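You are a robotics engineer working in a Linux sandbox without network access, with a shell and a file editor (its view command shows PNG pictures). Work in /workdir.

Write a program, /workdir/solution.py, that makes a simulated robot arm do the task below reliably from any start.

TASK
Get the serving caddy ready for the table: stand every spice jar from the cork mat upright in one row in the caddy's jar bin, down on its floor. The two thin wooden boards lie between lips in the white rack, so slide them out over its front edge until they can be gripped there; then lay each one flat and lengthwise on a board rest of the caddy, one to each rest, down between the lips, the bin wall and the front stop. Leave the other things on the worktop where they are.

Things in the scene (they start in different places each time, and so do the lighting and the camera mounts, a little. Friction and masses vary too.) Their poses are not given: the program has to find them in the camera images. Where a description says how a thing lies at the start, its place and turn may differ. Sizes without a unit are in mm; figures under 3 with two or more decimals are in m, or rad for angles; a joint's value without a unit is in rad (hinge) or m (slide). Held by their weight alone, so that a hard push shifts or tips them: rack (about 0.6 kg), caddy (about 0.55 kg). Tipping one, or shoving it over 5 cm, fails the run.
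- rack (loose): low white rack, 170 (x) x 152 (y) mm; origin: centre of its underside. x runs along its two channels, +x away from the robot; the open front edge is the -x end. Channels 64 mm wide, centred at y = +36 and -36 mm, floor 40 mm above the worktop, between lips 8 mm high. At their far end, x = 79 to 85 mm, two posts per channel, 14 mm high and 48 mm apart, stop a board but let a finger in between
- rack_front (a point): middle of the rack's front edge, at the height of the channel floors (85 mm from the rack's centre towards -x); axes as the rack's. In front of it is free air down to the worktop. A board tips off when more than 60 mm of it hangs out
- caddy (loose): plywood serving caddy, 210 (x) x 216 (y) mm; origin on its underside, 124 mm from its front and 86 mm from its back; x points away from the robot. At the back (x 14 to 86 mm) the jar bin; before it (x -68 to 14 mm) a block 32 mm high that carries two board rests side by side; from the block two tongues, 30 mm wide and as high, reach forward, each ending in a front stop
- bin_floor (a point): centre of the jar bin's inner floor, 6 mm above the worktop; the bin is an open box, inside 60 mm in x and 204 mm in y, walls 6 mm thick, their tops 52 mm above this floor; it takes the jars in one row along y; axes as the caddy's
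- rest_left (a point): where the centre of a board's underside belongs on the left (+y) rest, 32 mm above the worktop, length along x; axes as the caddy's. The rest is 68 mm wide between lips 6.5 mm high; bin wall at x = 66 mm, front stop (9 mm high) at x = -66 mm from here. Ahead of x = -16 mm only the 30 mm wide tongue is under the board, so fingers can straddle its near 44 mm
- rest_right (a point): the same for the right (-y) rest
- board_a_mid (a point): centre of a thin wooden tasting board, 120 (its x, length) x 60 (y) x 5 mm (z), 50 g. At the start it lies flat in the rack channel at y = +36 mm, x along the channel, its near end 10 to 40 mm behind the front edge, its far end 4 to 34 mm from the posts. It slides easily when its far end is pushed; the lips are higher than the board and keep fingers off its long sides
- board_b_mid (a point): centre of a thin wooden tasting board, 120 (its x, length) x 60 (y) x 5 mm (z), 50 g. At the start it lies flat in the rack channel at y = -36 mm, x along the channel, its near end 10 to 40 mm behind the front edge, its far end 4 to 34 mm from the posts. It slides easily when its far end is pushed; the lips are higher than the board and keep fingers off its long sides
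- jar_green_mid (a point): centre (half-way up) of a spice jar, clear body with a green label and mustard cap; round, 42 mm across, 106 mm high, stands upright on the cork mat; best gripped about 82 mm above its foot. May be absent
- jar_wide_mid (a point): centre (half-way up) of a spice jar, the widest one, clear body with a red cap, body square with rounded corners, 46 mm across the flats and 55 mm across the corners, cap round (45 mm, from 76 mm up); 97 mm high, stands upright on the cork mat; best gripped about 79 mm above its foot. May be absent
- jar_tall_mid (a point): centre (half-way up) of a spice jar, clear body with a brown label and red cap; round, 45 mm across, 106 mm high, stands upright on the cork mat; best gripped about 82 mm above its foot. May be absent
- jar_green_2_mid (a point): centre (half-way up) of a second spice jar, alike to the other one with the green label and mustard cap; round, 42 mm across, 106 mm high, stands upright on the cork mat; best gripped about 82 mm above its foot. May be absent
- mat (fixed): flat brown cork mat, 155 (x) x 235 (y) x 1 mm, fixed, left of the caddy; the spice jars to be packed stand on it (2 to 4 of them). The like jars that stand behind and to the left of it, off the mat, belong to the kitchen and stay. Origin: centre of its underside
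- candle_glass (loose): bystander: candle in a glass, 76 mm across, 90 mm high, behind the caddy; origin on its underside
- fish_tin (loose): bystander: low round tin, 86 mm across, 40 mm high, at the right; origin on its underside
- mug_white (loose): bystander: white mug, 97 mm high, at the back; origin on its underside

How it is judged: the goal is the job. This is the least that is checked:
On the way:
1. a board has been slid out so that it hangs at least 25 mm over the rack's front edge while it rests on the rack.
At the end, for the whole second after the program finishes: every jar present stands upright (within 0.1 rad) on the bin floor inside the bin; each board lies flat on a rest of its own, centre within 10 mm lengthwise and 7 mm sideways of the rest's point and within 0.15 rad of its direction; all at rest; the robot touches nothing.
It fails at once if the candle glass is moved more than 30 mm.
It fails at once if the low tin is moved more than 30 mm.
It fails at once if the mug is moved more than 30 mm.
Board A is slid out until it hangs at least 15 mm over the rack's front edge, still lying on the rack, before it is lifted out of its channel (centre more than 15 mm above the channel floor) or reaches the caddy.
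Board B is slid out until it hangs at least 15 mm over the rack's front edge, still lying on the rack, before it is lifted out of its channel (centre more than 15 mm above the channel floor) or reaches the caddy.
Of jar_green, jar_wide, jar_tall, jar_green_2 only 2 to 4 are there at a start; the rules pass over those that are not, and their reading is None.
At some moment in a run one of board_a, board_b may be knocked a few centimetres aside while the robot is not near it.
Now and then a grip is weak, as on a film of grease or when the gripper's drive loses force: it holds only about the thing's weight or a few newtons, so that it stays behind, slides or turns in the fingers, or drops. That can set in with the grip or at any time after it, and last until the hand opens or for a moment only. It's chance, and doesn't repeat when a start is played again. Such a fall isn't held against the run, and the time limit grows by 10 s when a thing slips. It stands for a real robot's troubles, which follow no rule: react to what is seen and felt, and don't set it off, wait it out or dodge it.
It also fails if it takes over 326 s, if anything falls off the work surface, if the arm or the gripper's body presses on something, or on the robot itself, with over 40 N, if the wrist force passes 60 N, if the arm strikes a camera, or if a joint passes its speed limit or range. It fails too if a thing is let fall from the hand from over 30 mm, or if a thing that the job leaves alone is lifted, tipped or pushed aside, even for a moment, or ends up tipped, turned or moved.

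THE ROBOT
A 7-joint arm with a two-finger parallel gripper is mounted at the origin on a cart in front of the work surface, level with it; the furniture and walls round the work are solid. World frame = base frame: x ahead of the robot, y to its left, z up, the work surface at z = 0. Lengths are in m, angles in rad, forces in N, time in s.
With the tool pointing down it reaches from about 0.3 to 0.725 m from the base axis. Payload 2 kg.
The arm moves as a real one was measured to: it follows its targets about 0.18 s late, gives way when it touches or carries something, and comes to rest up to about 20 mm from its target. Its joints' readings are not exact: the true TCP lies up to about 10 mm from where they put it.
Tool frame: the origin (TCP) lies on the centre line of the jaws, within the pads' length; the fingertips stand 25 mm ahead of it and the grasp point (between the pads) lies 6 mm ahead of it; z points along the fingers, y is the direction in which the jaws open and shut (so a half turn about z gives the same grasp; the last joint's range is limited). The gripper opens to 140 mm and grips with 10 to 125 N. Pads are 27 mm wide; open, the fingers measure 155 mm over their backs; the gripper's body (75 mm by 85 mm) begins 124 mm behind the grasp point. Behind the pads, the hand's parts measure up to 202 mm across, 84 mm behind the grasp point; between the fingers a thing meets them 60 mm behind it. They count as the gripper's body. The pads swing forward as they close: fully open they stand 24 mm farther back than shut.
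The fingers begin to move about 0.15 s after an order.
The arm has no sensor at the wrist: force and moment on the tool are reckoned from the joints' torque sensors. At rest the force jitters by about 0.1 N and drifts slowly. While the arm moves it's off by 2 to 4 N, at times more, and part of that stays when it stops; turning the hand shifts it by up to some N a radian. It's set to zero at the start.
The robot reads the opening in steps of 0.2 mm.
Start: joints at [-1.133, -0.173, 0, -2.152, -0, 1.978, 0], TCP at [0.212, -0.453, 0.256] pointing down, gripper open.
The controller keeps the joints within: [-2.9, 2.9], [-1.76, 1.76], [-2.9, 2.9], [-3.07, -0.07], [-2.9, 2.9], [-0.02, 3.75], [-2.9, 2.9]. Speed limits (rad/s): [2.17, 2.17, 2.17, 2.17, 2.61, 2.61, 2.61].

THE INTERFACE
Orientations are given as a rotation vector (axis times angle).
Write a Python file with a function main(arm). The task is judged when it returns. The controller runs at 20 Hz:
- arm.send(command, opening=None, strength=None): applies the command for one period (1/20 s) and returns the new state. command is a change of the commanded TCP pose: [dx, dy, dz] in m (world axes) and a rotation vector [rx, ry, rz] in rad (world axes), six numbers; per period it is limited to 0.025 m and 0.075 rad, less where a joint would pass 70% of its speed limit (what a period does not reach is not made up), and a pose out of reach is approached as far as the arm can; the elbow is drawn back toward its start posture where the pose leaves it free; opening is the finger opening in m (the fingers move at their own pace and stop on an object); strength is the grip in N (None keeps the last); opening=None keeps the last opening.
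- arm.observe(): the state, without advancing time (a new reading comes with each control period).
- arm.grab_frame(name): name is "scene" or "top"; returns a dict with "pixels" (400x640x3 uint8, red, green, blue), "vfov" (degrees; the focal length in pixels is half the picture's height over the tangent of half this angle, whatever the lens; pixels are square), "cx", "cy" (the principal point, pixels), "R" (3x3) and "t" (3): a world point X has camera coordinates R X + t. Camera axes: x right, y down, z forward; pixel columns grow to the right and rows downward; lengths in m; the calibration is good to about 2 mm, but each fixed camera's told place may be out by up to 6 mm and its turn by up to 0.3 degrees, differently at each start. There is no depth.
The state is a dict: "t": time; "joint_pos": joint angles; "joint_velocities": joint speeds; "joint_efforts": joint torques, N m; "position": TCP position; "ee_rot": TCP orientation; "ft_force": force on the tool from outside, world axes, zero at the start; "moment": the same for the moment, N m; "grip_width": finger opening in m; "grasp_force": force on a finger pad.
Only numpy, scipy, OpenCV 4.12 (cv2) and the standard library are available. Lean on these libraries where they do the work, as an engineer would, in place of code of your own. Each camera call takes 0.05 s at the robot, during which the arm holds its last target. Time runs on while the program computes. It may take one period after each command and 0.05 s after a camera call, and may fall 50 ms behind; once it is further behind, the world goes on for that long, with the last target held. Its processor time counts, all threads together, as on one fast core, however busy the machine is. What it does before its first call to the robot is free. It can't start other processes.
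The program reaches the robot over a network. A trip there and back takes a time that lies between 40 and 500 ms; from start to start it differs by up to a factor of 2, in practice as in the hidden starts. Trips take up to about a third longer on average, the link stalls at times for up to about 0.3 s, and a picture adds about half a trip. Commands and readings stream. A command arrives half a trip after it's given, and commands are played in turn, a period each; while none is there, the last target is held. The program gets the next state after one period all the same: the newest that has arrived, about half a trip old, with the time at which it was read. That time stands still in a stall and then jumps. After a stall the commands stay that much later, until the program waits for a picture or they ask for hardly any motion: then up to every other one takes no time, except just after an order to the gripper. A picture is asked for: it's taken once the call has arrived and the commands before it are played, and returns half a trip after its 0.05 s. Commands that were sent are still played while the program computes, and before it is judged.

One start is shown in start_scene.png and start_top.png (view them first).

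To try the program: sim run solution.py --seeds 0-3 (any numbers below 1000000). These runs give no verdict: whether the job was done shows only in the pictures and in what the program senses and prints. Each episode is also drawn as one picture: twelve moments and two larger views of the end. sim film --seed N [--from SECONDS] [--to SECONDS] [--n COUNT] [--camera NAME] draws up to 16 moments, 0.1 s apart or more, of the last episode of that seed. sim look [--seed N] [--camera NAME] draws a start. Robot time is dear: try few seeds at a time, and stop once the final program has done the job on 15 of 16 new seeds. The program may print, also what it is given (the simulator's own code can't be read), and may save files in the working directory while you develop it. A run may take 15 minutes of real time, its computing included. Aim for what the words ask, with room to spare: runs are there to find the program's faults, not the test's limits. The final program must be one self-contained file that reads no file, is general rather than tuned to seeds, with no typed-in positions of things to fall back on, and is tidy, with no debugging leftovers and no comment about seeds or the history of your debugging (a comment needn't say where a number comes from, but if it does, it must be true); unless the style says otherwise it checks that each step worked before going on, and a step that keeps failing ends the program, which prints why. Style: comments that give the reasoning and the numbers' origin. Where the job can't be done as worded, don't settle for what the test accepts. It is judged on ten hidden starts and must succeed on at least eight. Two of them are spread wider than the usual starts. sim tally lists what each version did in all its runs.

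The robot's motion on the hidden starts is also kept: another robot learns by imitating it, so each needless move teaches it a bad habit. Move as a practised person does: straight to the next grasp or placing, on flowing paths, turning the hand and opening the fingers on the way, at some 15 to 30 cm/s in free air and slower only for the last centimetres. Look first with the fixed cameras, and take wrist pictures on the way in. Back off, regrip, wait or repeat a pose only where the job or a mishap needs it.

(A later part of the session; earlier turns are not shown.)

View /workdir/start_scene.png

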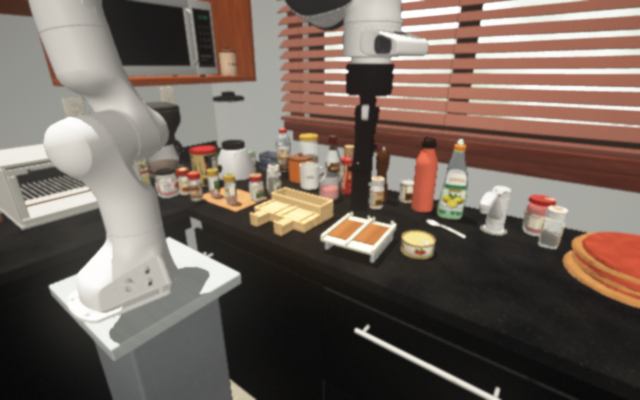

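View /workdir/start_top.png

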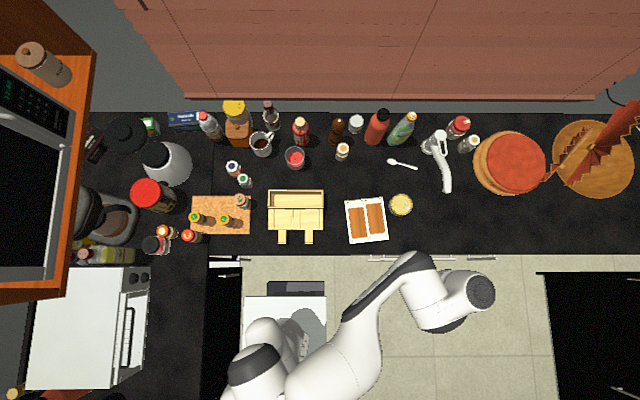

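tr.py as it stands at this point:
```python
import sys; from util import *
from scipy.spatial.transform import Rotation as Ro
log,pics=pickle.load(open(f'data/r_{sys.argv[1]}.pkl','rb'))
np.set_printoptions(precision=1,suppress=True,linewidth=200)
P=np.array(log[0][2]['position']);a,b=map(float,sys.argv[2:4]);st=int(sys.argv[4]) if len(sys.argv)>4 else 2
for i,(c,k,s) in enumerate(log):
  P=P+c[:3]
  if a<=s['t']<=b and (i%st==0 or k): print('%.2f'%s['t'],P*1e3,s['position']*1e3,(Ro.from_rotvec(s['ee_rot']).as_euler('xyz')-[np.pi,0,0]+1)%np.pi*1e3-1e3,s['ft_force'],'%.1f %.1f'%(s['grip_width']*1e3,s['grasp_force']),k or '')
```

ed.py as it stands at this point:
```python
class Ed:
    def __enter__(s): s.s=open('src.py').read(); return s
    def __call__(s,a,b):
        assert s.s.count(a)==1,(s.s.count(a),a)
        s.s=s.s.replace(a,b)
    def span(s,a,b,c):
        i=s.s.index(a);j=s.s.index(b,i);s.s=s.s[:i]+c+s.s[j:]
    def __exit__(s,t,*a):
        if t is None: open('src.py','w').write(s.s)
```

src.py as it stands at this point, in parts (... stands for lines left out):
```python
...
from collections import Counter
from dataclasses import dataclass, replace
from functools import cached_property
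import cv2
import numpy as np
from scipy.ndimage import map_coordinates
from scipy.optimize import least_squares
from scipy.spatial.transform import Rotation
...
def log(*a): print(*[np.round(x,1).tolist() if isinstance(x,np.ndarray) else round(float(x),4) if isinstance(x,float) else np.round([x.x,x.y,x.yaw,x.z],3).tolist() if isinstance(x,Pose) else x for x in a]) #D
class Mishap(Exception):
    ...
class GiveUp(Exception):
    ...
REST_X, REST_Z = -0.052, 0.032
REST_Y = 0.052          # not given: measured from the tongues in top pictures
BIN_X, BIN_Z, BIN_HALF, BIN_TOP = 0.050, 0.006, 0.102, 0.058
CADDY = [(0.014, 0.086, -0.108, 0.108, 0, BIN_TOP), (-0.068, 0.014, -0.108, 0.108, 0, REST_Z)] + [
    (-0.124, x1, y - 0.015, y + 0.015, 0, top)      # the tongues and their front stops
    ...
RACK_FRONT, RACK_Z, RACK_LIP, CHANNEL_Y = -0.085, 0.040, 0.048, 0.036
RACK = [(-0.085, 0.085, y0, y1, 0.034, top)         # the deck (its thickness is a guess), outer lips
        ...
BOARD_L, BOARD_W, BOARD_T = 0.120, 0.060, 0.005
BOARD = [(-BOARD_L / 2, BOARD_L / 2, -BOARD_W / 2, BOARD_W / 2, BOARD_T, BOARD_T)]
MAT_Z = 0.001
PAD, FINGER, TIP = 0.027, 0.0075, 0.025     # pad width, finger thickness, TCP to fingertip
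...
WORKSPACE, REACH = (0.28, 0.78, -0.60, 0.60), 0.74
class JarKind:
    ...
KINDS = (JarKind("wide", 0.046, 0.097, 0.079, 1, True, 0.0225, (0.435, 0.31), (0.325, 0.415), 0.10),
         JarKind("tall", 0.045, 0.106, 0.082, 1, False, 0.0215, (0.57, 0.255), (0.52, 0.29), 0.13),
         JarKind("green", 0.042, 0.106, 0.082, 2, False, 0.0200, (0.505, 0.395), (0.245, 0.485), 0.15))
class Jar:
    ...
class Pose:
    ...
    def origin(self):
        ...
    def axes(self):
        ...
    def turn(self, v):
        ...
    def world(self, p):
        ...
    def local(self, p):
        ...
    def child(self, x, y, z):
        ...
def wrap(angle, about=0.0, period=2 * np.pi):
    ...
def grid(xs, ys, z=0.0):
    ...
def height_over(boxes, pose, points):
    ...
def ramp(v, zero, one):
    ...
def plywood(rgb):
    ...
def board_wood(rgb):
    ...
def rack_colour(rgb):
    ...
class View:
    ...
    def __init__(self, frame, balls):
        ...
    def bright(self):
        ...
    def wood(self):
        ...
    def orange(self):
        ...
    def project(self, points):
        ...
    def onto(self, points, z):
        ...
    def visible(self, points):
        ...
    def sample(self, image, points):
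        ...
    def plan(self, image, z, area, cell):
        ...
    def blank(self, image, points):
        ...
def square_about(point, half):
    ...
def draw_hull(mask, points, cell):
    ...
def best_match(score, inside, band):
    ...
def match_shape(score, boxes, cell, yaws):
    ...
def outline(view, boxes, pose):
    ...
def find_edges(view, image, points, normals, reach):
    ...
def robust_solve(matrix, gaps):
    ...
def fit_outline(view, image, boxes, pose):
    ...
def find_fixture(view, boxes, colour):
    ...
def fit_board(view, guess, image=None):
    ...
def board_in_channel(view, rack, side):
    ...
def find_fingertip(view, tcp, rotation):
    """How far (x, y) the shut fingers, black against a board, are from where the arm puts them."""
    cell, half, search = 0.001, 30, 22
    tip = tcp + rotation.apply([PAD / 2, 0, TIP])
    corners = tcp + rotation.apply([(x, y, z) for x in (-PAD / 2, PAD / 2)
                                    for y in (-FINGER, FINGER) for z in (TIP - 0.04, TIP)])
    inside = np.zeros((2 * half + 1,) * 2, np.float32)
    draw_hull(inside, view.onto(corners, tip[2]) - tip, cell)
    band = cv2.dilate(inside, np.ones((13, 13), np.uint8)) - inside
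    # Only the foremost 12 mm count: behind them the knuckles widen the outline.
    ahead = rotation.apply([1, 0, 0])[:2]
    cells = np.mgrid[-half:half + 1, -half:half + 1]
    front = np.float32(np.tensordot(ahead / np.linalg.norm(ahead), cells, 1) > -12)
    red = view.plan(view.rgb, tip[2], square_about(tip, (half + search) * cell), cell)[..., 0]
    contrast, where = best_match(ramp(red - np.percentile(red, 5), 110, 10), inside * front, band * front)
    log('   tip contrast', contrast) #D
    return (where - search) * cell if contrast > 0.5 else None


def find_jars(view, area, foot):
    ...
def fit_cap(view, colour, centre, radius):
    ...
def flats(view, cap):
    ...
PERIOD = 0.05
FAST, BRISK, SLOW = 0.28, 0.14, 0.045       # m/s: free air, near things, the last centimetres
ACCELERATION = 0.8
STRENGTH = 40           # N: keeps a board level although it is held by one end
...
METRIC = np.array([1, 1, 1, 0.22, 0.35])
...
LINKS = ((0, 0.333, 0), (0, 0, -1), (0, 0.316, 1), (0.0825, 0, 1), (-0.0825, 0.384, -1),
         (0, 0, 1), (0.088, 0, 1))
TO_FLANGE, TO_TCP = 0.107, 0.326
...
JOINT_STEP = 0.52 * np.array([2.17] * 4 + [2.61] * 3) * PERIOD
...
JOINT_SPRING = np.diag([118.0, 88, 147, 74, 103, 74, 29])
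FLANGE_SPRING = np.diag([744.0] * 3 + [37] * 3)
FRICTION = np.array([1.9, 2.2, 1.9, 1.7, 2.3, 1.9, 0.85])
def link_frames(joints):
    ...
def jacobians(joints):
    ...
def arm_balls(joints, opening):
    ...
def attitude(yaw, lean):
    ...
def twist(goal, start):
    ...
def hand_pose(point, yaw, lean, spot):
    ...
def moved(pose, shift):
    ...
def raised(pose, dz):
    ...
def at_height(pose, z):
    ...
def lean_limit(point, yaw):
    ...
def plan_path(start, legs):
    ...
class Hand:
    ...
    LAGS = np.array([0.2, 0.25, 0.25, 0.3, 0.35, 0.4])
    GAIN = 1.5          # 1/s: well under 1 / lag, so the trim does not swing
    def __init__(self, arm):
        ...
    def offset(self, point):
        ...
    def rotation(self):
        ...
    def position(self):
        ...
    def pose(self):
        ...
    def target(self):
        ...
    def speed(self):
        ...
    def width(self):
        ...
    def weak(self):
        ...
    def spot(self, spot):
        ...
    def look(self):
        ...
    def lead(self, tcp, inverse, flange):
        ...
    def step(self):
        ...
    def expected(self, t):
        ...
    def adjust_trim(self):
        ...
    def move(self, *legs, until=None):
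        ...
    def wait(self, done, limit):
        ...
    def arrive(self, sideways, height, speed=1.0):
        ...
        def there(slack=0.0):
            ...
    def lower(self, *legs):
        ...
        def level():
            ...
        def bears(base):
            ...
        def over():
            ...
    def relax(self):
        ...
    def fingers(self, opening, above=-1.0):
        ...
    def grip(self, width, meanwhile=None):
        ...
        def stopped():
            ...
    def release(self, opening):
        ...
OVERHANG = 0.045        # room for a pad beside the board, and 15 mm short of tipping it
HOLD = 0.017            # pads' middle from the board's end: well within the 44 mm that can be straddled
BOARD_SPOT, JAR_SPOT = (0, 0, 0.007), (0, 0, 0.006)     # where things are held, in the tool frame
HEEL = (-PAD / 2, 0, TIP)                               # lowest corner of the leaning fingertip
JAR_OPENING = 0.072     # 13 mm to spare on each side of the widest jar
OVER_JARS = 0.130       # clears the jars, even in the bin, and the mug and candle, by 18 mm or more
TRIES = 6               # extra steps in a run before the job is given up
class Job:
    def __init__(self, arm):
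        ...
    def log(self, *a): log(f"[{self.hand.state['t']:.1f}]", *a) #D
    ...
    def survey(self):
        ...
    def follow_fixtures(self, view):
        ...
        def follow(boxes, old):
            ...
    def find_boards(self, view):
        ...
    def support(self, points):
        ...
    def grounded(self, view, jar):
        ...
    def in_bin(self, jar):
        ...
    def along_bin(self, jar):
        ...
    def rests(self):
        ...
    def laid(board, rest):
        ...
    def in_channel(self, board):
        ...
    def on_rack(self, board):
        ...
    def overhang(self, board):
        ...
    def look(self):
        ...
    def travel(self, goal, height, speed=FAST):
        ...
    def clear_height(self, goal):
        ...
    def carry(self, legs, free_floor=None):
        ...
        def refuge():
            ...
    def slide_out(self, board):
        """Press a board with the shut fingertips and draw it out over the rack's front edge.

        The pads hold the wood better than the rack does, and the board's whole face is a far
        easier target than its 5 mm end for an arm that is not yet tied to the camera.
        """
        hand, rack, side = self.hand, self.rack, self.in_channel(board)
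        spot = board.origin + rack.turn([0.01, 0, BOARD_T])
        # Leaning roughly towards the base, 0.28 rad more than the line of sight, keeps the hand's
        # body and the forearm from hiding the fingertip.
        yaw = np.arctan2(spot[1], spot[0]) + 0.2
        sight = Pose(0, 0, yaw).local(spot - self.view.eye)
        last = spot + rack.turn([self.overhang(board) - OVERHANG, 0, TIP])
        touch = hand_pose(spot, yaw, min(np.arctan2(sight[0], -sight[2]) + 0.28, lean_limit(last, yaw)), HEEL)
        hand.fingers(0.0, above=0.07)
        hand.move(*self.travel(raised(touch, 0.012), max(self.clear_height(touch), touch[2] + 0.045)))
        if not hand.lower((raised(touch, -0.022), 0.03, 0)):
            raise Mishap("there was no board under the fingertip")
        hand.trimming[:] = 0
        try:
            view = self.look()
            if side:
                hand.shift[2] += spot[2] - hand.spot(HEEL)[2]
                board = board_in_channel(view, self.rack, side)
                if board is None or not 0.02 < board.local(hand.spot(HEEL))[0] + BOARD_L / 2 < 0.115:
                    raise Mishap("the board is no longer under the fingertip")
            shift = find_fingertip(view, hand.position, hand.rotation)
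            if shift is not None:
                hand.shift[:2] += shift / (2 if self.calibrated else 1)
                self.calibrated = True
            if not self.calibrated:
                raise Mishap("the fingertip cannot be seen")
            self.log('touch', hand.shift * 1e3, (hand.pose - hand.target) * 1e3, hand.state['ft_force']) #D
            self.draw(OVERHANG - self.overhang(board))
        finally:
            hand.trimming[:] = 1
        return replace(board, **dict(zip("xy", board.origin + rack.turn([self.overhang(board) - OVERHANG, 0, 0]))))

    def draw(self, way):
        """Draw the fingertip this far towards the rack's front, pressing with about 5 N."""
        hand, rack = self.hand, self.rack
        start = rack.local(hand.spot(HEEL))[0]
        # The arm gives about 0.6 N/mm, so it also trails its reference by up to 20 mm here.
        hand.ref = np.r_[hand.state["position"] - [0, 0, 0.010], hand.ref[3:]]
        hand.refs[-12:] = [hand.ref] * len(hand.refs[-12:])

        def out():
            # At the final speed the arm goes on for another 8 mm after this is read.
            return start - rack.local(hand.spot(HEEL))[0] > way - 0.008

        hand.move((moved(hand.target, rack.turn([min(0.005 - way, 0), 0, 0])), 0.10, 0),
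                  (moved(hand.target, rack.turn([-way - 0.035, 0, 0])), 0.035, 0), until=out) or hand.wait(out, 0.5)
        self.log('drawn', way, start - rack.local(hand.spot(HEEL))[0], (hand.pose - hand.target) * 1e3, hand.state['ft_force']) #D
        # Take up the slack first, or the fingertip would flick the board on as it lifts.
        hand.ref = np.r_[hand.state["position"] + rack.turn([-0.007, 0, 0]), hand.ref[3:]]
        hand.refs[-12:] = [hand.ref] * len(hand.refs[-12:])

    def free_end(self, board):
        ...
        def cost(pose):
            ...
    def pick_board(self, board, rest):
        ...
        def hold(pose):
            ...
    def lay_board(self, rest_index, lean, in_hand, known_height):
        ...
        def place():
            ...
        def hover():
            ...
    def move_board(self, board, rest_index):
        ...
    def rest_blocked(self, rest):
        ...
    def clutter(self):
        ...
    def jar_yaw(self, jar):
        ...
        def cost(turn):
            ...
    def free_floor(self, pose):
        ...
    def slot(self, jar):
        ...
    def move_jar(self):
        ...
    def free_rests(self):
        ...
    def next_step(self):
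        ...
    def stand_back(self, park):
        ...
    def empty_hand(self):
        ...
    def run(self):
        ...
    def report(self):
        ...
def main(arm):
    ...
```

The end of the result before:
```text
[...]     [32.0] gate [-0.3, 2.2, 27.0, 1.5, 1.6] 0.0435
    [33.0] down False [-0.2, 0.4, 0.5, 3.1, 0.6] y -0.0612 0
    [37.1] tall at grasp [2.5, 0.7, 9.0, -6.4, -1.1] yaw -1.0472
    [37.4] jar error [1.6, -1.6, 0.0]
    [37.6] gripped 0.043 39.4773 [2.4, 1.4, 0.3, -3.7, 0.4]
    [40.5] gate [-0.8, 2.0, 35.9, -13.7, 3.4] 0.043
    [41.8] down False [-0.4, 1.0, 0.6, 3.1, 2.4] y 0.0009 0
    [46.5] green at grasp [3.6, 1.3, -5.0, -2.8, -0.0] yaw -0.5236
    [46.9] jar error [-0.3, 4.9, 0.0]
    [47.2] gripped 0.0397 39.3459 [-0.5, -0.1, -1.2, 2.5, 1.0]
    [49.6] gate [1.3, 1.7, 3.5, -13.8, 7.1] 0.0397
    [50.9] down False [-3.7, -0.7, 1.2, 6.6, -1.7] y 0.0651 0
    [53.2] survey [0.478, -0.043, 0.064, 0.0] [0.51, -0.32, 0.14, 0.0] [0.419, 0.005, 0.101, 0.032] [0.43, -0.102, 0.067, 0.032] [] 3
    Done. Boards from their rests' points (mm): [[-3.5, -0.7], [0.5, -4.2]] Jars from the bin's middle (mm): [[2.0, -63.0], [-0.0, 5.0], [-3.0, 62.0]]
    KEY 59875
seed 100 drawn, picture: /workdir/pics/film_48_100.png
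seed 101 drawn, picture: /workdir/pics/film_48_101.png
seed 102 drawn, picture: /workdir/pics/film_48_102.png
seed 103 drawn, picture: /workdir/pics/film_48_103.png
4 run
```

```bash
cd /workdir; sim film --seed 103 --from 15.5 --to 20 --n 16 --camera top; python tr.py 59875 15 20.5 2
```

View /workdir/pics/film_48_103.png

```text
picture: /workdir/pics/part_2_103.png
15.01 [ 549.6 -367.9   88.2] [ 536.2 -352.1  108.8] [   1.7 -517.8 -361.8] [-1.1  0.9 -0.8] 0.0 0.0 
15.11 [ 549.1 -369.9   85. ] [ 539.4 -354.4   98.2] [   0.3 -513.8 -362.2] [-1.4  1.  -0.5] 0.0 0.0 
15.21 [ 549.2 -370.6   82. ] [ 542.4 -356.4   92.4] [  -0.6 -513.  -363.5] [-1.   0.8 -0. ] 0.0 0.0 
15.31 [ 548.9 -371.2   79. ] [ 544.1 -358.    88.2] [  -0.9 -514.7 -364.7] [-0.5  2.1 -0.5] 0.0 0.0 
15.41 [ 548.4 -371.5   76. ] [ 544.  -360.    84.8] [  -1.2 -514.5 -366.1] [-1.6  0.9 -0.1] 0.0 0.0 
15.51 [ 547.6 -371.4   72.8] [ 543.5 -362.1   82. ] [  -1.4 -514.3 -368. ] [-1.   0.7  0.7] 0.0 0.0 
15.61 [ 546.  -370.6   69.4] [ 543.2 -363.5   79.4] [  -1.3 -514.5 -369.3] [-0.7  1.5  0.5] 0.0 0.2 
15.71 [ 543.6 -369.1   65.8] [ 544.3 -364.9   79.1] [  -2.7 -519.1 -369.9] [0.4 1.7 3.2] -0.0 1.2 
15.81 [ 539.5 -365.    70.4] [ 545.1 -365.1   78.9] [  -2.3 -522.4 -370.4] [-1.   2.5  4.7] -0.0 2.4 
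16.25 [ 538.  -365.7   74.7] [ 546.4 -365.3   78.7] [  -0.9 -530.  -371.8] [-1.   2.3  6.4] -0.0 3.1 
16.35 [ 528.7 -370.4   75.2] [ 546.5 -365.3   78.7] [  -0.9 -530.  -371.8] [-1.   2.1  6.5] -0.0 3.1 
16.45 [ 522.3 -372.7   75.4] [ 546.4 -365.3   78.7] [  -0.9 -529.9 -371.8] [-0.9  2.1  6.2] -0.0 3.0 
16.55 [ 513.  -374.3   75.4] [ 546.1 -365.7   78.8] [  -0.  -530.2 -373.2] [0.6 2.6 4.8] -0.0 2.3 
16.65 [ 503.2 -376.    75.4] [ 544.1 -366.3   78.7] [   2.4 -530.9 -372.3] [1.1 2.4 5.9] -0.0 2.4 
16.75 [ 493.3 -377.7   75.3] [ 538.8 -368.2   78.6] [   5.  -531.8 -373.1] [1.6 3.4 5.1] -0.0 2.5 
16.85 [ 483.3 -379.4   75.3] [ 530.7 -370.9   78.6] [   6.9 -532.7 -374.7] [-0.   2.9  5.6] -0.0 2.5 
16.95 [ 473.4 -381.1   75.2] [ 520.8 -373.7   78.4] [   7.4 -533.2 -376. ] [0.6 3.5 4.7] -0.0 2.4 
17.05 [ 472.3 -381.2   75.2] [ 510.3 -376.4   78.3] [   6.4 -533.8 -376.8] [0.1 2.9 4.5] -0.0 2.4 
17.15 [ 466.2 -381.2   75. ] [ 499.8 -378.9   78.2] [   3.8 -534.4 -377. ] [0.7 3.7 4.5] -0.0 2.4 
17.25 [ 462.7 -379.7   74.8] [ 490.3 -381.4   78.1] [  -1.2 -534.1 -375.7] [0.2 2.3 4. ] -0.0 2.2 
17.35 [ 459.8 -378.2   74.7] [ 484.1 -382.7   78.1] [  -5.4 -533.  -374.7] [1.  4.1 5. ] -0.0 2.3 
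17.45 [ 456.4 -378.8   74.7] [ 479.4 -383.4   78. ] [  -8.8 -532.4 -373.2] [0.6 3.5 4.7] -0.0 2.4 
17.55 [ 460.5 -380.2   79.8] [ 475.2 -383.7   78. ] [  -9.2 -530.8 -372. ] [-0.4  2.1  4.6] -0.0 2.1 
17.65 [ 466.5 -382.    91.2] [ 471.4 -384.2   78. ] [  -5.9 -529.2 -372.1] [-0.5  2.2  4.7] -0.0 2.0 
17.75 [ 465.8 -382.8   99.4] [ 467.7 -384.9   78. ] [  -3.6 -528.6 -372.4] [0.3 2.6 4. ] -0.0 1.9 
17.85 [ 460.7 -382.8   99.2] [ 466.7 -385.    78.6] [  -0.9 -525.8 -369.3] [-0.2  2.1 -0.5] -0.0 0.0 
17.95 [ 457.7 -382.6  103. ] [ 467.7 -385.8   81.1] [   1.8 -515.6 -364.4] [-0.1  2.3 -0.6] -0.0 0.0 
18.05 [ 452.6 -382.5  103.9] [ 468.8 -385.8   86.5] [   3.4 -505.2 -355.3] [0.5 1.4 0.3] -0.0 0.0 {'opening': 0.095, 'strength': 40}
18.15 [ 448.5 -383.3  104.7] [ 467.1 -383.8   90.5] [   5.2 -490.2 -326.7] [-0.2  1.7 -0.9] -0.0 0.0 
18.15 [ 447.1 -385.7  106.4] [ 467.1 -383.8   90.5] [   5.2 -490.2 -326.7] [-0.2  1.7 -0.9] -0.0 0.0 
18.15 [ 442.2 -385.8  106.5] [ 467.1 -383.8   90.5] [   5.2 -490.2 -326.7] [-0.2  1.7 -0.9] -0.0 0.0 
18.45 [ 435.5 -386.1  106.4] [ 452.  -384.3   98.4] [   8.5 -433.4 -228.1] [-0.9  0.6  1.4] 32.8 0.0 
18.55 [ 427.9 -388.3  106.2] [ 450.6 -385.1   99.2] [   8.5 -429.8 -222.6] [-0.7  1.4  1.2] 57.8 0.0 
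18.65 [ 421.6 -389.3  106.1] [ 449.7 -383.1   98.2] [  10.3 -420.8 -207.7] [-1.2  2.4  0.4] 82.7 0.0 
18.75 [ 416.2 -389.3  105.5] [ 448.2 -381.5   98.6] [  14.  -404.3 -177. ] [-0.1  1.8  0.2] 95.0 0.0 
18.85 [ 412.4 -389.5   99.8] [ 445.3 -382.2  100.4] [  15.6 -386.5 -137.4] [-0.6  1.6  0.9] 95.0 0.0 
18.95 [ 416.6 -390.9   91.4] [ 440.3 -383.7  101.8] [  13.1 -365.3  -89.1] [-1.   1.8 -0.7] 95.0 0.0 
19.05 [ 416.2 -391.7   91.9] [ 433.6 -385.4  102.5] [   8.4 -342.5  -35.1] [-1.1  1.6  0.8] 95.0 0.0 
19.65 [ 414.6 -395.4   87.1] [ 413.9 -383.    90.5] [   9.9 -256.9  152.1] [-0.9  2.3 -0.9] 95.0 0.0 
19.75 [ 412.4 -400.1   81.6] [ 413.8 -383.4   90.6] [   9.1 -257.   154. ] [-0.6  2.3 -0.8] 95.0 0.0 
19.85 [ 410.3 -396.6   81.5] [ 413.7 -383.8   90.7] [   8.5 -257.1  154.4] [-0.7  2.2 -0.2] 95.0 0.0 
19.95 [ 408.3 -396.8   79.4] [ 412.6 -385.8   89.7] [   7.1 -255.6  152.8] [-0.4  2.1  0.3] 95.0 0.0 
20.05 [ 409.9 -396.    67.7] [ 410.5 -389.2   86.2] [   4.8 -251.4  144.1] [-1.7  1.1 -0. ] 95.0 0.0 
20.15 [ 411.5 -394.9   62.9] [ 409.4 -390.2   83.1] [   5.4 -248.1  139.5] [-1.1  1.2 -0.4] 95.0 0.0 
20.25 [ 411.5 -395.    56. ] [ 409.4 -390.8   80.4] [   4.3 -247.2  138.6] [-1.2  0.9  0.4] 95.0 0.0 
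20.35 [ 411.6 -394.8   55.9] [ 409.2 -391.6   75.1] [   1.6 -246.2  138.1] [-0.3  1.9 -0.1] 95.0 0.0 
20.45 [ 411.1 -394.7   54.9] [ 408.9 -391.5   67.7] [   2.  -246.2  137.1] [-0.6  2.  -0.1] 95.0 0.0
```

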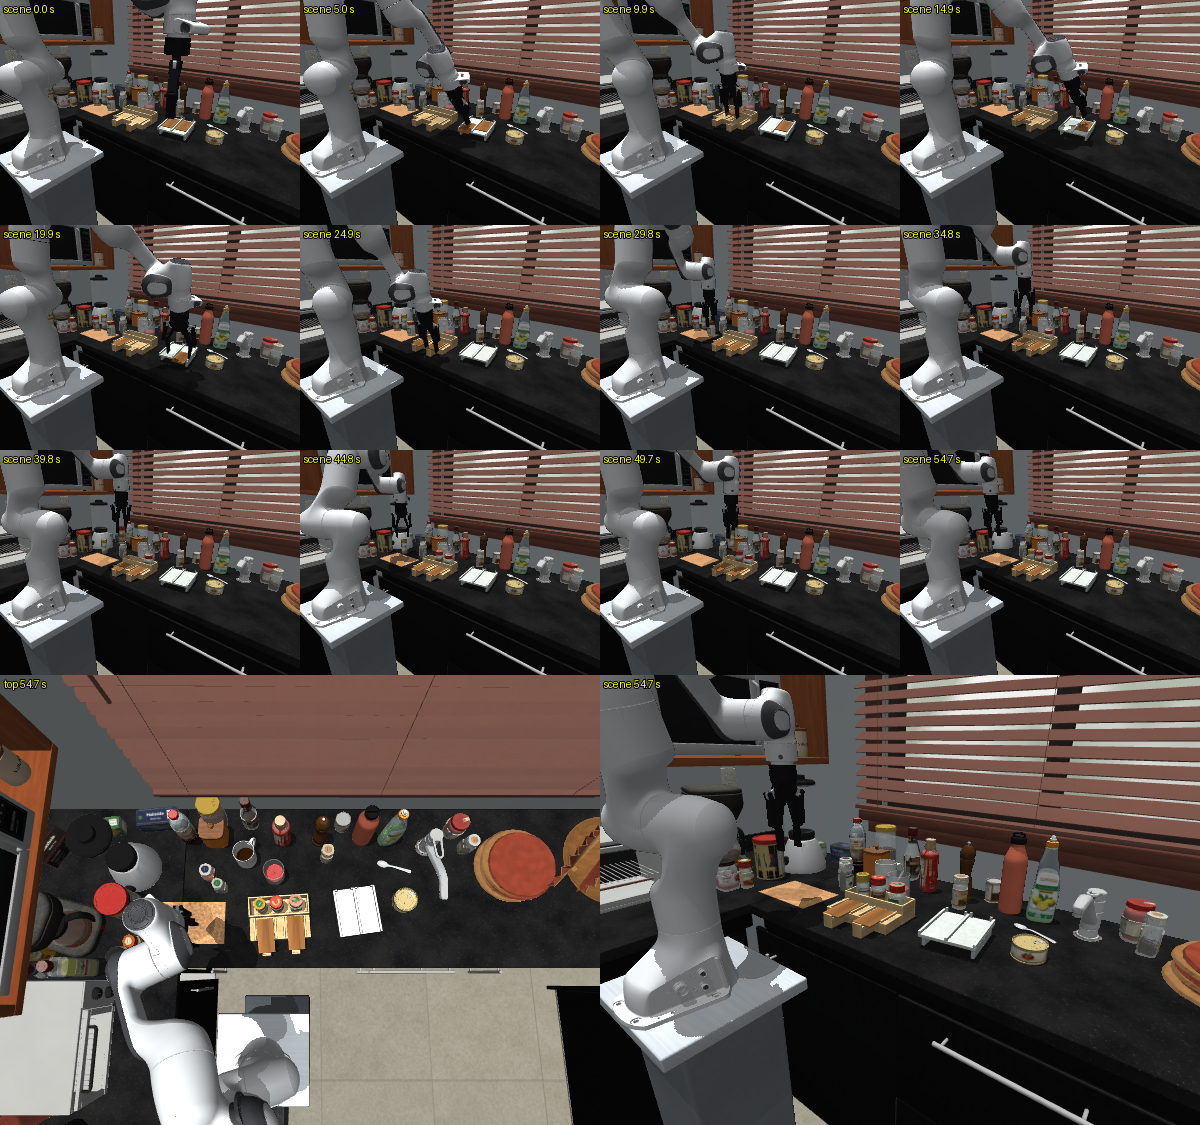

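View /workdir/pics/part_2_103.png

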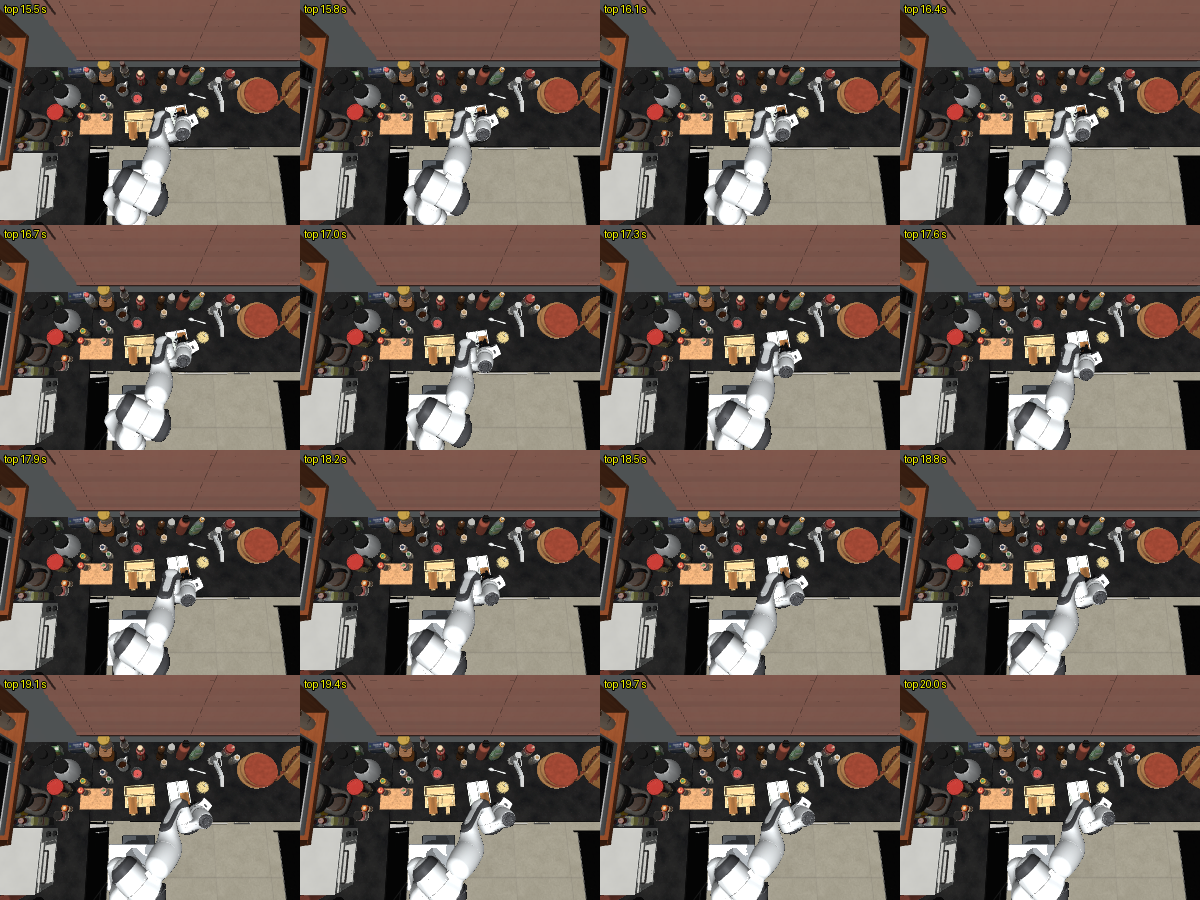

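```bash
cd /workdir; cat > e_2.py <<'EOF'
from ed import Ed
with Ed() as r:
    r('''        hand.move((moved(hand.target, rack.turn([min(0.005 - way, 0), 0, 0])), 0.10, 0),
                  (moved(hand.target, rack.turn([-way - 0.035, 0, 0])), 0.035, 0), until=out) or hand.wait(out, 0.5)
''','''        # In practice the drag also bent the arm about 4 mm to the right, and the rack went along.
        line = rack.turn([-1, 0.05, 0])
        if not hand.move((moved(hand.target, line * max(way - 0.005, 0)), 0.10, 0),
                         (moved(hand.target, line * (way + 0.035)), 0.035, 0), until=out):
            hand.wait(out, 0.5)
''')
    r('''        return replace(board, **dict(zip("xy", board.origin + rack.turn([self.overhang(board) - OVERHANG, 0, 0]))))
''','''        x, y, _ = board.origin + rack.turn([self.overhang(board) - OVERHANG, 0, 0])
        return replace(board, x=x, y=y)
''')
EOF
python e_2.py; cat src.py rec.py > dev.py; echo '{"54131":[[1,1.1,0.01]], "59875":[[2,0.9,0.01]]}' > fault.json; sim run dev.py --seeds 100,103 2>&1 | grep -v -e 'tip contrast' -e 'gate' -e 'jar error' -e 'at grasp'
```

```text
seed 100: ran (63.77 s, 0.24 s of it while the program computed)
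  peaks (forces smoothed over 0.04 s; joint_speed as a share of its limit): {'wrist_N': 10.46, 'joint_speed': 0.51}
  printed:
    [0.2] survey [0.524, -0.076, 0.165, 0.0] [0.563, -0.374, -0.183, 0.0] [0.574, -0.34, -0.181, 0.04] [0.549, -0.409, -0.184, 0.04] [('wide', [0.51, 0.368, 0.001]), ('tall', [0.405, 0.095, 0.001]), ('green', [0.375, 0.236, 0.001]), ('green', [0.456, 0.303, 0.001])] 0
    [3.7] touch [3.0, -6.0, -0.5] [5.4, -1.7, 8.0, 7.8, 12.0] [0.1, 2.4, 5.7]
    [5.1] drawn 0.078 0.0719 [23.1, -8.4, 8.3, 2.7, 25.8] [1.5, 1.1, 7.0]
    [6.6] overhang 0.0474 [0.563, -0.374, -0.183, 0.0] [6.6, -3.6, 3.8, -4.9, 8.1]
    [8.2] gripped 0.058 41.0358 [-1.1, 0.9, -0.6, -0.4, -3.9]
    s: FAULT 9.1583
    10.1 s: the thing slipped from the fingers
    [12.9] survey [0.524, -0.076, 0.165, 0.0] [0.563, -0.374, -0.183, 0.0] [0.567, -0.41, -0.186, 0.04] [0.477, -0.133, 0.136, 0.032] [('wide', [0.51, 0.368, 0.001]), ('tall', [0.405, 0.095, 0.001]), ('green', [0.456, 0.303, 0.001]), ('green', [0.375, 0.236, 0.001])] 0
    [17.8] touch [3.0, -6.5, -1.0] [6.0, -3.8, 16.9, -2.4, 21.9] [0.4, 1.9, 7.7]
    [19.1] drawn 0.084 0.0761 [19.7, -8.1, 8.9, -8.5, 18.0] [2.4, 2.5, 5.0]
    [20.7] overhang 0.0472 [0.563, -0.374, -0.183, 0.0] [1.3, 1.6, 5.4, -12.4, 5.9]
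    [22.2] gripped 0.058 41.2362 [-0.2, -0.9, 0.4, 1.6, -4.1]
    [25.1] hover [-2.1, -0.6, -0.5, 1.1, -7.2] miss [-2.9, 1.3, 0.0] 0.0215
    [26.4] down None [0.3, 0.6, 2.2, -3.0, 1.9]
    [30.6] gripped 0.0428 40.4447 [1.2, 0.1, 0.6, 7.4, -0.2]
    [34.1] down True [1.1, -0.1, 2.7, 2.0, -0.1] y -0.0747 0.0052
    [38.3] gripped 0.0397 39.8296 [0.4, 0.8, 0.7, -0.3, 1.0]
    [43.0] down False [2.4, -0.8, 2.3, 0.3, 0.8] y -0.026 0.0052
    [47.3] gripped 0.0397 39.5762 [1.2, 2.0, 0.7, -1.6, 0.9]
    [51.5] down False [1.6, -0.4, 1.4, 1.1, -0.2] y 0.0199 0.005
    [56.0] gripped 0.0435 40.9216 [1.8, 1.2, 0.4, -2.6, 2.7]
    [60.0] down True [1.3, -0.8, 6.4, 3.2, 0.7] y 0.0708 0
    [62.3] survey [0.524, -0.076, 0.165, 0.0] [0.563, -0.374, -0.183, 0.0] [0.464, -0.033, 0.174, 0.032] [0.477, -0.133, 0.135, 0.032] [] 4
    Done. Boards from their rests' points (mm): [[-0.0, 0.1], [-4.2, 3.6]] Jars from the bin's middle (mm): [[0.0, -74.0], [1.0, -27.0], [-1.0, 18.0], [-0.0, 73.0]]
    KEY 54131
seed 103: ran (68.62 s, 0.37 s of it while the program computed)
  peaks (forces smoothed over 0.04 s; joint_speed as a share of its limit): {'wrist_N': 20.25, 'joint_speed': 0.56}
  printed:
    [0.2] survey [0.478, -0.043, 0.064, 0.0] [0.515, -0.306, 0.144, 0.0] [0.515, -0.27, 0.138, 0.04] [0.527, -0.34, 0.14, 0.04] [('wide', [0.515, 0.203, 0.001]), ('tall', [0.514, 0.357, 0.001]), ('green', [0.581, 0.346, 0.001])] 0
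    [3.5] touch [3.0, 13.0, -0.1] [6.6, 0.2, 7.6, 4.1, 14.0] [-2.5, 2.5, 4.1]
    [4.9] drawn 0.077 0.0708 [23.3, -2.4, 9.2, 2.4, 21.1] [0.5, 2.5, 5.9]
    [6.8] overhang 0.0455 [0.515, -0.308, 0.152, 0.0] [4.1, 3.4, 2.3, -17.4, 6.1]
    [8.4] gripped 0.058 40.0899 [0.5, -0.4, -1.5, 3.8, -4.6]
    [10.9] hover [-2.9, -0.8, -1.3, -1.4, -8.4] miss [1.5, 1.3, 0.0] 0.0078
    [12.1] down None [0.3, -0.3, 1.5, -5.2, 0.2]
    [16.0] touch [3.0, 13.5, -0.3] [5.6, -3.7, 13.7, -1.4, 17.5] [-0.5, 2.0, 5.8]
    [17.3] drawn 0.077 0.0706 [20.4, -3.5, 9.3, -2.9, 19.4] [0.9, 3.1, 4.5]
    [19.4] overhang 0.0456 [0.514, -0.311, 0.148, 0.0] [2.7, -0.9, 5.8, -18.7, 10.5]
    [20.8] gripped 0.058 41.046 [-0.3, -0.7, 0.8, 4.0, -4.5]
    s: FAULT 21.6917
    22.6 s: the thing slipped from the fingers
    [24.9] survey [0.478, -0.043, 0.064, 0.0] [0.514, -0.311, 0.148, 0.0] [0.419, 0.005, 0.088, 0.032] [0.452, -0.217, 0.166, 0.0] [('wide', [0.515, 0.203, 0.001]), ('tall', [0.514, 0.357, 0.001]), ('green', [0.581, 0.346, 0.001])] 0
    [28.2] gripped 0.002 36.3678 [4.1, -3.7, 5.4, 0.8, -1.4]
    28.6 s: the fingers did not close on the thing
    [31.1] survey [0.478, -0.043, 0.064, 0.0] [0.515, -0.299, -0.049, 0.0] [0.419, 0.005, 0.088, 0.032] [0.451, -0.193, 0.108, 0.0] [('wide', [0.514, 0.203, 0.001]), ('tall', [0.514, 0.357, 0.001]), ('green', [0.581, 0.346, 0.001])] 0
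    [34.9] gripped 0.0569 39.9794 [2.9, -0.4, 3.4, 3.4, 2.5]
    [36.7] hover [-3.0, -1.4, -0.2, -2.7, -8.8] miss [0.2, -0.7, 0.0] 0.0245
    [38.7] down None [5.7, -1.0, -0.9, -0.4, 22.8]
    [43.5] gripped 0.0437 40.0214 [2.4, 1.9, 0.5, 5.0, 0.3]
    [47.1] down False [0.2, -0.4, 1.7, 3.8, 0.1] y -0.0612 0
    [52.8] gripped 0.043 39.4599 [0.9, 0.4, -2.8, 0.8, 1.2]
    [56.6] down False [-2.3, 0.5, 1.6, 3.4, 3.8] y 0.0004 0
    [60.8] gripped 0.0397 39.358 [3.1, 2.0, 0.4, -2.3, -1.4]
    [64.7] down False [-2.7, -1.0, 0.0, 4.7, -4.5] y 0.0645 0
    [67.1] survey [0.481, -0.042, 0.121, 0.0] [0.52, -0.3, -0.045, 0.0] [0.42, 0.001, 0.139, 0.032] [0.437, -0.1, 0.129, 0.032] [] 3
    Done. Boards from their rests' points (mm): [[-3.5, -1.5], [1.4, -0.3]] Jars from the bin's middle (mm): [[3.0, -64.0], [-3.0, 4.0], [-2.0, 61.0]]
    KEY 59875
seed 100 drawn, picture: /workdir/pics/film_50_100.png
seed 103 drawn, picture: /workdir/pics/film_50_103.png
2 run
```

```bash
cd /workdir; sim film --seed 103 --from 25.5 --to 39.5 --n 16 --camera scene; python tr.py 59875 26.5 29 2;  python tr.py 59875 36.5 41 2
```

View /workdir/pics/film_50_103.png

```text
picture: /workdir/pics/part_3_103.png
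26.82 [ 416.3 -246.3   46.6] [ 411.  -241.1   58. ] [  -6.1 -252.8  170. ] [-3.4  2.4  5.6] 95.0 3.3 
26.93 [ 421.2 -245.8   47.7] [ 411.3 -241.6   58.1] [  -6.3 -253.3  169.5] [-2.8  2.7  3.6] 95.0 2.1 
27.02 [ 422.  -245.4   37.4] [ 411.3 -241.6   58.1] [  -6.2 -253.4  169.5] [-3.4  3.   3.8] 95.0 2.2 
27.12 [ 422.2 -245.5   33.7] [ 412.9 -242.3   57.6] [  -9.1 -259.5  168.6] [-5.1  3.8  8.5] 95.0 4.8 
27.23 [ 419.  -243.    35.9] [ 416.  -243.4   57.3] [ -12.8 -264.7  169.5] [-3.8  4.5  9.4] 95.0 5.5 
27.32 [ 416.5 -242.5   54.2] [ 420.  -244.8   56.8] [ -18.2 -272.5  170.8] [-3.5  2.1 11.9] 95.0 6.4 
27.43 [ 412.1 -244.2   66.9] [ 422.7 -246.    56.7] [ -21.4 -276.3  172.2] [-3.5  3.9 10.8] 95.0 5.6 {'opening': 0.0, 'strength': 40}
27.52 [ 412.2 -244.    69.6] [ 423.7 -246.5   56.7] [ -21.6 -276.5  172.4] [-4.6  4.1 10.6] 95.0 6.3 
27.62 [ 413.  -242.7   70. ] [ 422.7 -245.9   58.2] [ -14.5 -264.   174.1] [-1.5  2.3 -0.8] 95.0 0.0 
27.73 [ 413.7 -241.4   70.1] [ 419.1 -244.3   60. ] [  -0.7 -249.7  169.5] [-0.7  1.3 -1.3] 87.2 0.0 
27.82 [ 413.6 -241.6   70.2] [ 418.4 -246.2   63.2] [  -1.7 -249.1  167.1] [-0.4  0.8  1. ] 62.2 0.6 
27.93 [ 413.5 -241.6   70.2] [ 418.6 -246.6   65.5] [  -2.6 -250.5  166.1] [-0.   1.1 -0. ] 37.2 0.7 
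28.02 [ 413.5 -241.6   70.2] [ 418.7 -246.5   66.4] [  -2.9 -250.1  166. ] [-0.4  1.1 -0.2] 12.3 0.5 
28.12 [ 413.5 -241.6   70.2] [ 418.4 -245.8   66.5] [  -1.  -248.9  166.1] [0.3 1.9 0.2] 2.0 38.2 
28.23 [ 413.4 -241.6   70.2] [ 418.3 -245.8   66.4] [  -1.  -248.6  166.6] [ 0.3  1.2 -0.2] 2.0 36.4 
28.27 [ 413.4 -241.6   75.6] [ 418.3 -245.8   66.4] [  -1.  -248.5  166.7] [0.1 1.3 0.1] 1.8 36.3 {'opening': 0.094998, 'strength': 40}
28.32 [ 412.3 -240.5   74.9] [ 418.3 -245.8   66.4] [  -1.1 -248.5  166.8] [ 0.3  1.1 -0.1] 1.8 36.2 
28.43 [ 410.4 -238.5   73.6] [ 418.3 -245.8   66.4] [  -1.1 -248.4  167. ] [ 0.3  1.3 -0.1] 1.8 36.2 
28.52 [ 411.1 -239.    73.5] [ 418.1 -245.6   66.5] [  -0.8 -247.3  167.3] [ 0.4  1.1 -1.8] 1.8 36.1 
28.62 [ 411.  -240.4   73.2] [ 417.2 -244.2   66.7] [   3.  -245.2  166.9] [-1.2  1.5 -0. ] 22.1 0.1 
28.73 [ 410.7 -240.    73.1] [ 416.  -243.3   67.1] [   2.8 -245.4  167. ] [-0.6  0.6 -0.4] 47.1 0.0 
28.82 [ 410.5 -239.9   73. ] [ 414.3 -242.2   67.2] [   3.3 -245.   166.9] [-0.3  1.2  0.2] 72.3 0.0 
28.93 [ 410.6 -240.1   72.5] [ 412.9 -241.3   67.3] [   3.8 -244.7  166.8] [-0.9  0.4 -0.2] 94.3 0.0 
36.77 [ 394.4 -117.4   90.2] [ 383.2 -118.    93.9] [   1.6 -246.2   58.9] [-2.3  2.1 -1.5] 56.9 41.3 
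36.87 [ 399.6 -118.5   87.7] [ 383.1 -117.7   94. ] [   1.6 -246.9   58.2] [-2.1  2.4 -1.5] 56.9 41.3 
36.97 [ 402.6 -119.1   83.5] [ 383.7 -117.9   94.1] [   0.3 -249.7   57.3] [-1.   2.1 -1.3] 56.9 41.3 
37.07 [ 405.1 -119.7   79.9] [ 386.  -117.6   93. ] [  -3.4 -254.7   62. ] [-1.3  1.6 -0.1] 56.9 41.3 
37.17 [ 403.6 -119.3   81. ] [ 388.2 -116.8   89.6] [  -4.6 -255.8   73.3] [-1.3  2.3  0.3] 56.9 41.3 
37.27 [ 403.1 -119.3   79.1] [ 391.  -116.6   85.7] [  -4.1 -256.7   84. ] [-1.1  2.7 -0.4] 56.9 41.3 
37.37 [ 402.6 -120.3   78.4] [ 393.2 -117.    81.5] [  -2.2 -254.7   92.9] [-1.9  2.  -0.7] 56.9 41.3 
37.47 [ 405.4 -123.    77.6] [ 393.9 -117.2   78.8] [   1.2 -249.5   96.6] [-2.   1.5 -0.5] 56.9 41.3 
37.57 [ 406.8 -121.9   77.4] [ 394.7 -117.4   77.3] [   3.  -246.4   98.5] [-1.4  1.9 -1.4] 56.9 41.3 
37.67 [ 407.3 -122.2   77.2] [ 395.5 -117.5   76.5] [   3.6 -245.1  100. ] [-1.3  2.6 -0.8] 56.9 41.3 
37.77 [ 407.6 -122.5   77.1] [ 396.9 -118.8   76.2] [   0.1 -247.9  100.9] [-1.2  2.4 -0.5] 56.9 41.3 
37.87 [ 405.6 -122.4   69.9] [ 397.7 -119.7   75.7] [  -0.8 -250.1  100.5] [-1.5  2.1 -0.5] 56.9 41.3 
37.97 [ 402.9 -122.    65.9] [ 398.2 -120.1   75.2] [  -0.8 -251.2  100.5] [-1.   1.6 -0.3] 56.9 41.3 
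38.07 [ 402.  -121.9   61.4] [ 399.  -120.5   74.6] [  -1.3 -253.7  100.6] [-1.3  1.7  0.7] 56.9 41.3 
38.17 [ 401.8 -121.9   56.9] [ 399.9 -120.6   72.4] [  -1.  -256.3  101.2] [-1.3  2.2  0.4] 56.9 41.3 
38.27 [ 401.5 -122.    52.4] [ 399.7 -120.5   68.7] [  -0.3 -256.2  101.3] [-1.4  2.7  0.2] 56.9 41.3 
38.37 [ 401.2 -122.1   47.9] [ 398.8 -120.2   64.2] [   0.4 -255.9  101.3] [-1.1  2.7 -0.2] 56.9 41.3 
38.47 [ 400.9 -122.3   48.4] [ 399.4 -120.6   60.9] [  -2.  -259.6  102.2] [-2.5  2.4  4.2] 56.9 42.0 
38.57 [ 397.7 -120.6   48. ] [ 401.8 -121.    60.9] [  -4.  -268.3  102. ] [-3.3  1.9  7.7] 56.9 42.2 
38.67 [ 394.4 -119.9   50.8] [ 403.5 -121.2   60.9] [  -4.8 -275.3  102. ] [-3.7  2.2 10.5] 56.9 42.4 
38.72 [ 393.9 -119.1   65.5] [ 403.9 -121.2   60.9] [  -5.2 -276.7  102.4] [-4.   2.2 10.2] 56.9 42.3 {'opening': 0.082, 'strength': 40}
38.77 [ 393.4 -119.    65.9] [ 404.  -121.2   60.9] [  -5.3 -276.8  102.5] [-3.6  1.9  9.8] 56.9 42.3 
38.87 [ 392.4 -118.8   65.9] [ 403.9 -121.2   60.9] [  -5.2 -276.8  102.4] [-3.8  1.9  9.7] 56.9 42.3 
38.97 [ 391.5 -118.6   65.9] [ 403.4 -121.1   61. ] [  -6.1 -273.5  104. ] [-1.   2.   1.5] 56.9 41.5 
39.07 [ 390.5 -119.4   71.7] [ 399.6 -119.7   60.5] [  -1.6 -258.2  104.6] [-1.   1.7 -1.4] 77.2 0.0 
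39.17 [ 391.2 -119.    84.2] [ 397.3 -119.4   60.6] [   1.  -250.3  103.8] [-0.8  1.1 -0. ] 82.1 0.0 
39.27 [ 393.6 -119.6  103.4] [ 395.9 -119.4   60.7] [   2.7 -245.9  103.2] [-0.4  2.5  0.2] 82.1 0.0 
39.37 [ 396.3 -120.   130.4] [ 393.8 -118.9   61.9] [   5.1 -238.6  103.6] [-0.4  2.5 -1.5] 82.1 0.0 
39.47 [ 396.1 -120.2  148.2] [ 392.6 -118.2   68.1] [   8.1 -231.9  103.7] [-2.   2.3 -0.9] 82.1 0.0 
39.57 [ 398.7 -113.2  160.9] [ 394.2 -118.1   79.4] [   9.5 -233.3  103.5] [-1.   2.  -1.9] 82.1 0.0 
39.67 [ 403.4 -100.2  169.8] [ 396.4 -117.6   95.3] [  14.4 -232.   104. ] [-0.9  1.5 -2.2] 82.1 0.0 
39.77 [411.  -83.5 168.9] [ 399.8 -117.9  117.5] [  17.2 -234.1  104.3] [-1.5  1.5 -0.3] 82.1 0.0 
39.87 [417.2 -68.9 171.5] [ 402.7 -116.9  139.5] [  15.5 -239.9  109.4] [-1.5  1.6  0.2] 82.1 0.0 
39.97 [423.9 -51.3 172.4] [ 404.3 -111.6  156.1] [  10.8 -240.9  131.2] [-1.7  1.4  0.5] 82.1 0.0 {'opening': 0.072, 'strength': 40}
40.07 [431.  -32.9 172.7] [ 406.7 -100.9  165.4] [   5.3 -234.7  174.1] [-2.2  1.7  1.2] 82.1 0.0 
40.17 [438.2 -14.2 172.9] [410.2 -84.9 169.1] [   3.2 -221.3  243.1] [-1.1  1.5  0.2] 82.1 0.0 
40.27 [445.4   4.4 173. ] [415.  -67.6 171.4] [   2.6 -207.3  321.8] [-1.6  1.8 -0.7] 82.1 0.0 
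40.37 [452.7  23.1 173. ] [421.1 -49.8 172.7] [   2.3 -193.3  404. ] [-3.   1.1 -0.6] 72.0 0.0 
40.47 [460.   41.7 173. ] [427.9 -31.5 173.2] [   2.5 -178.6  487.7] [-2.2  1.2 -1.1] 72.0 0.0 
40.57 [467.4  60.4 173. ] [435.  -12.9 173.2] [   2.9 -163.4  572.2] [-2.4  1.5 -0.8] 72.0 0.0 
40.67 [474.7  79.1 173. ] [442.2   5.8 173. ] [   3.3 -148.1  657.1] [-2.2  2.  -0.3] 72.0 0.0 
40.77 [482.1  97.8 173. ] [449.4  24.5 172.9] [   3.8 -133.1  742. ] [-3.3  1.1  0.1] 72.0 0.0 
40.87 [489.5 116.4 173. ] [456.7  43.1 172.9] [   4.1 -118.3  827.1] [-2.6  1.8 -1.3] 72.0 0.0 
40.97 [496.9 135.1 173. ] [463.8  61.8 172.9] [   4.5 -103.6  912.2] [-3.1  1.5  0.3] 72.0 0.0
```

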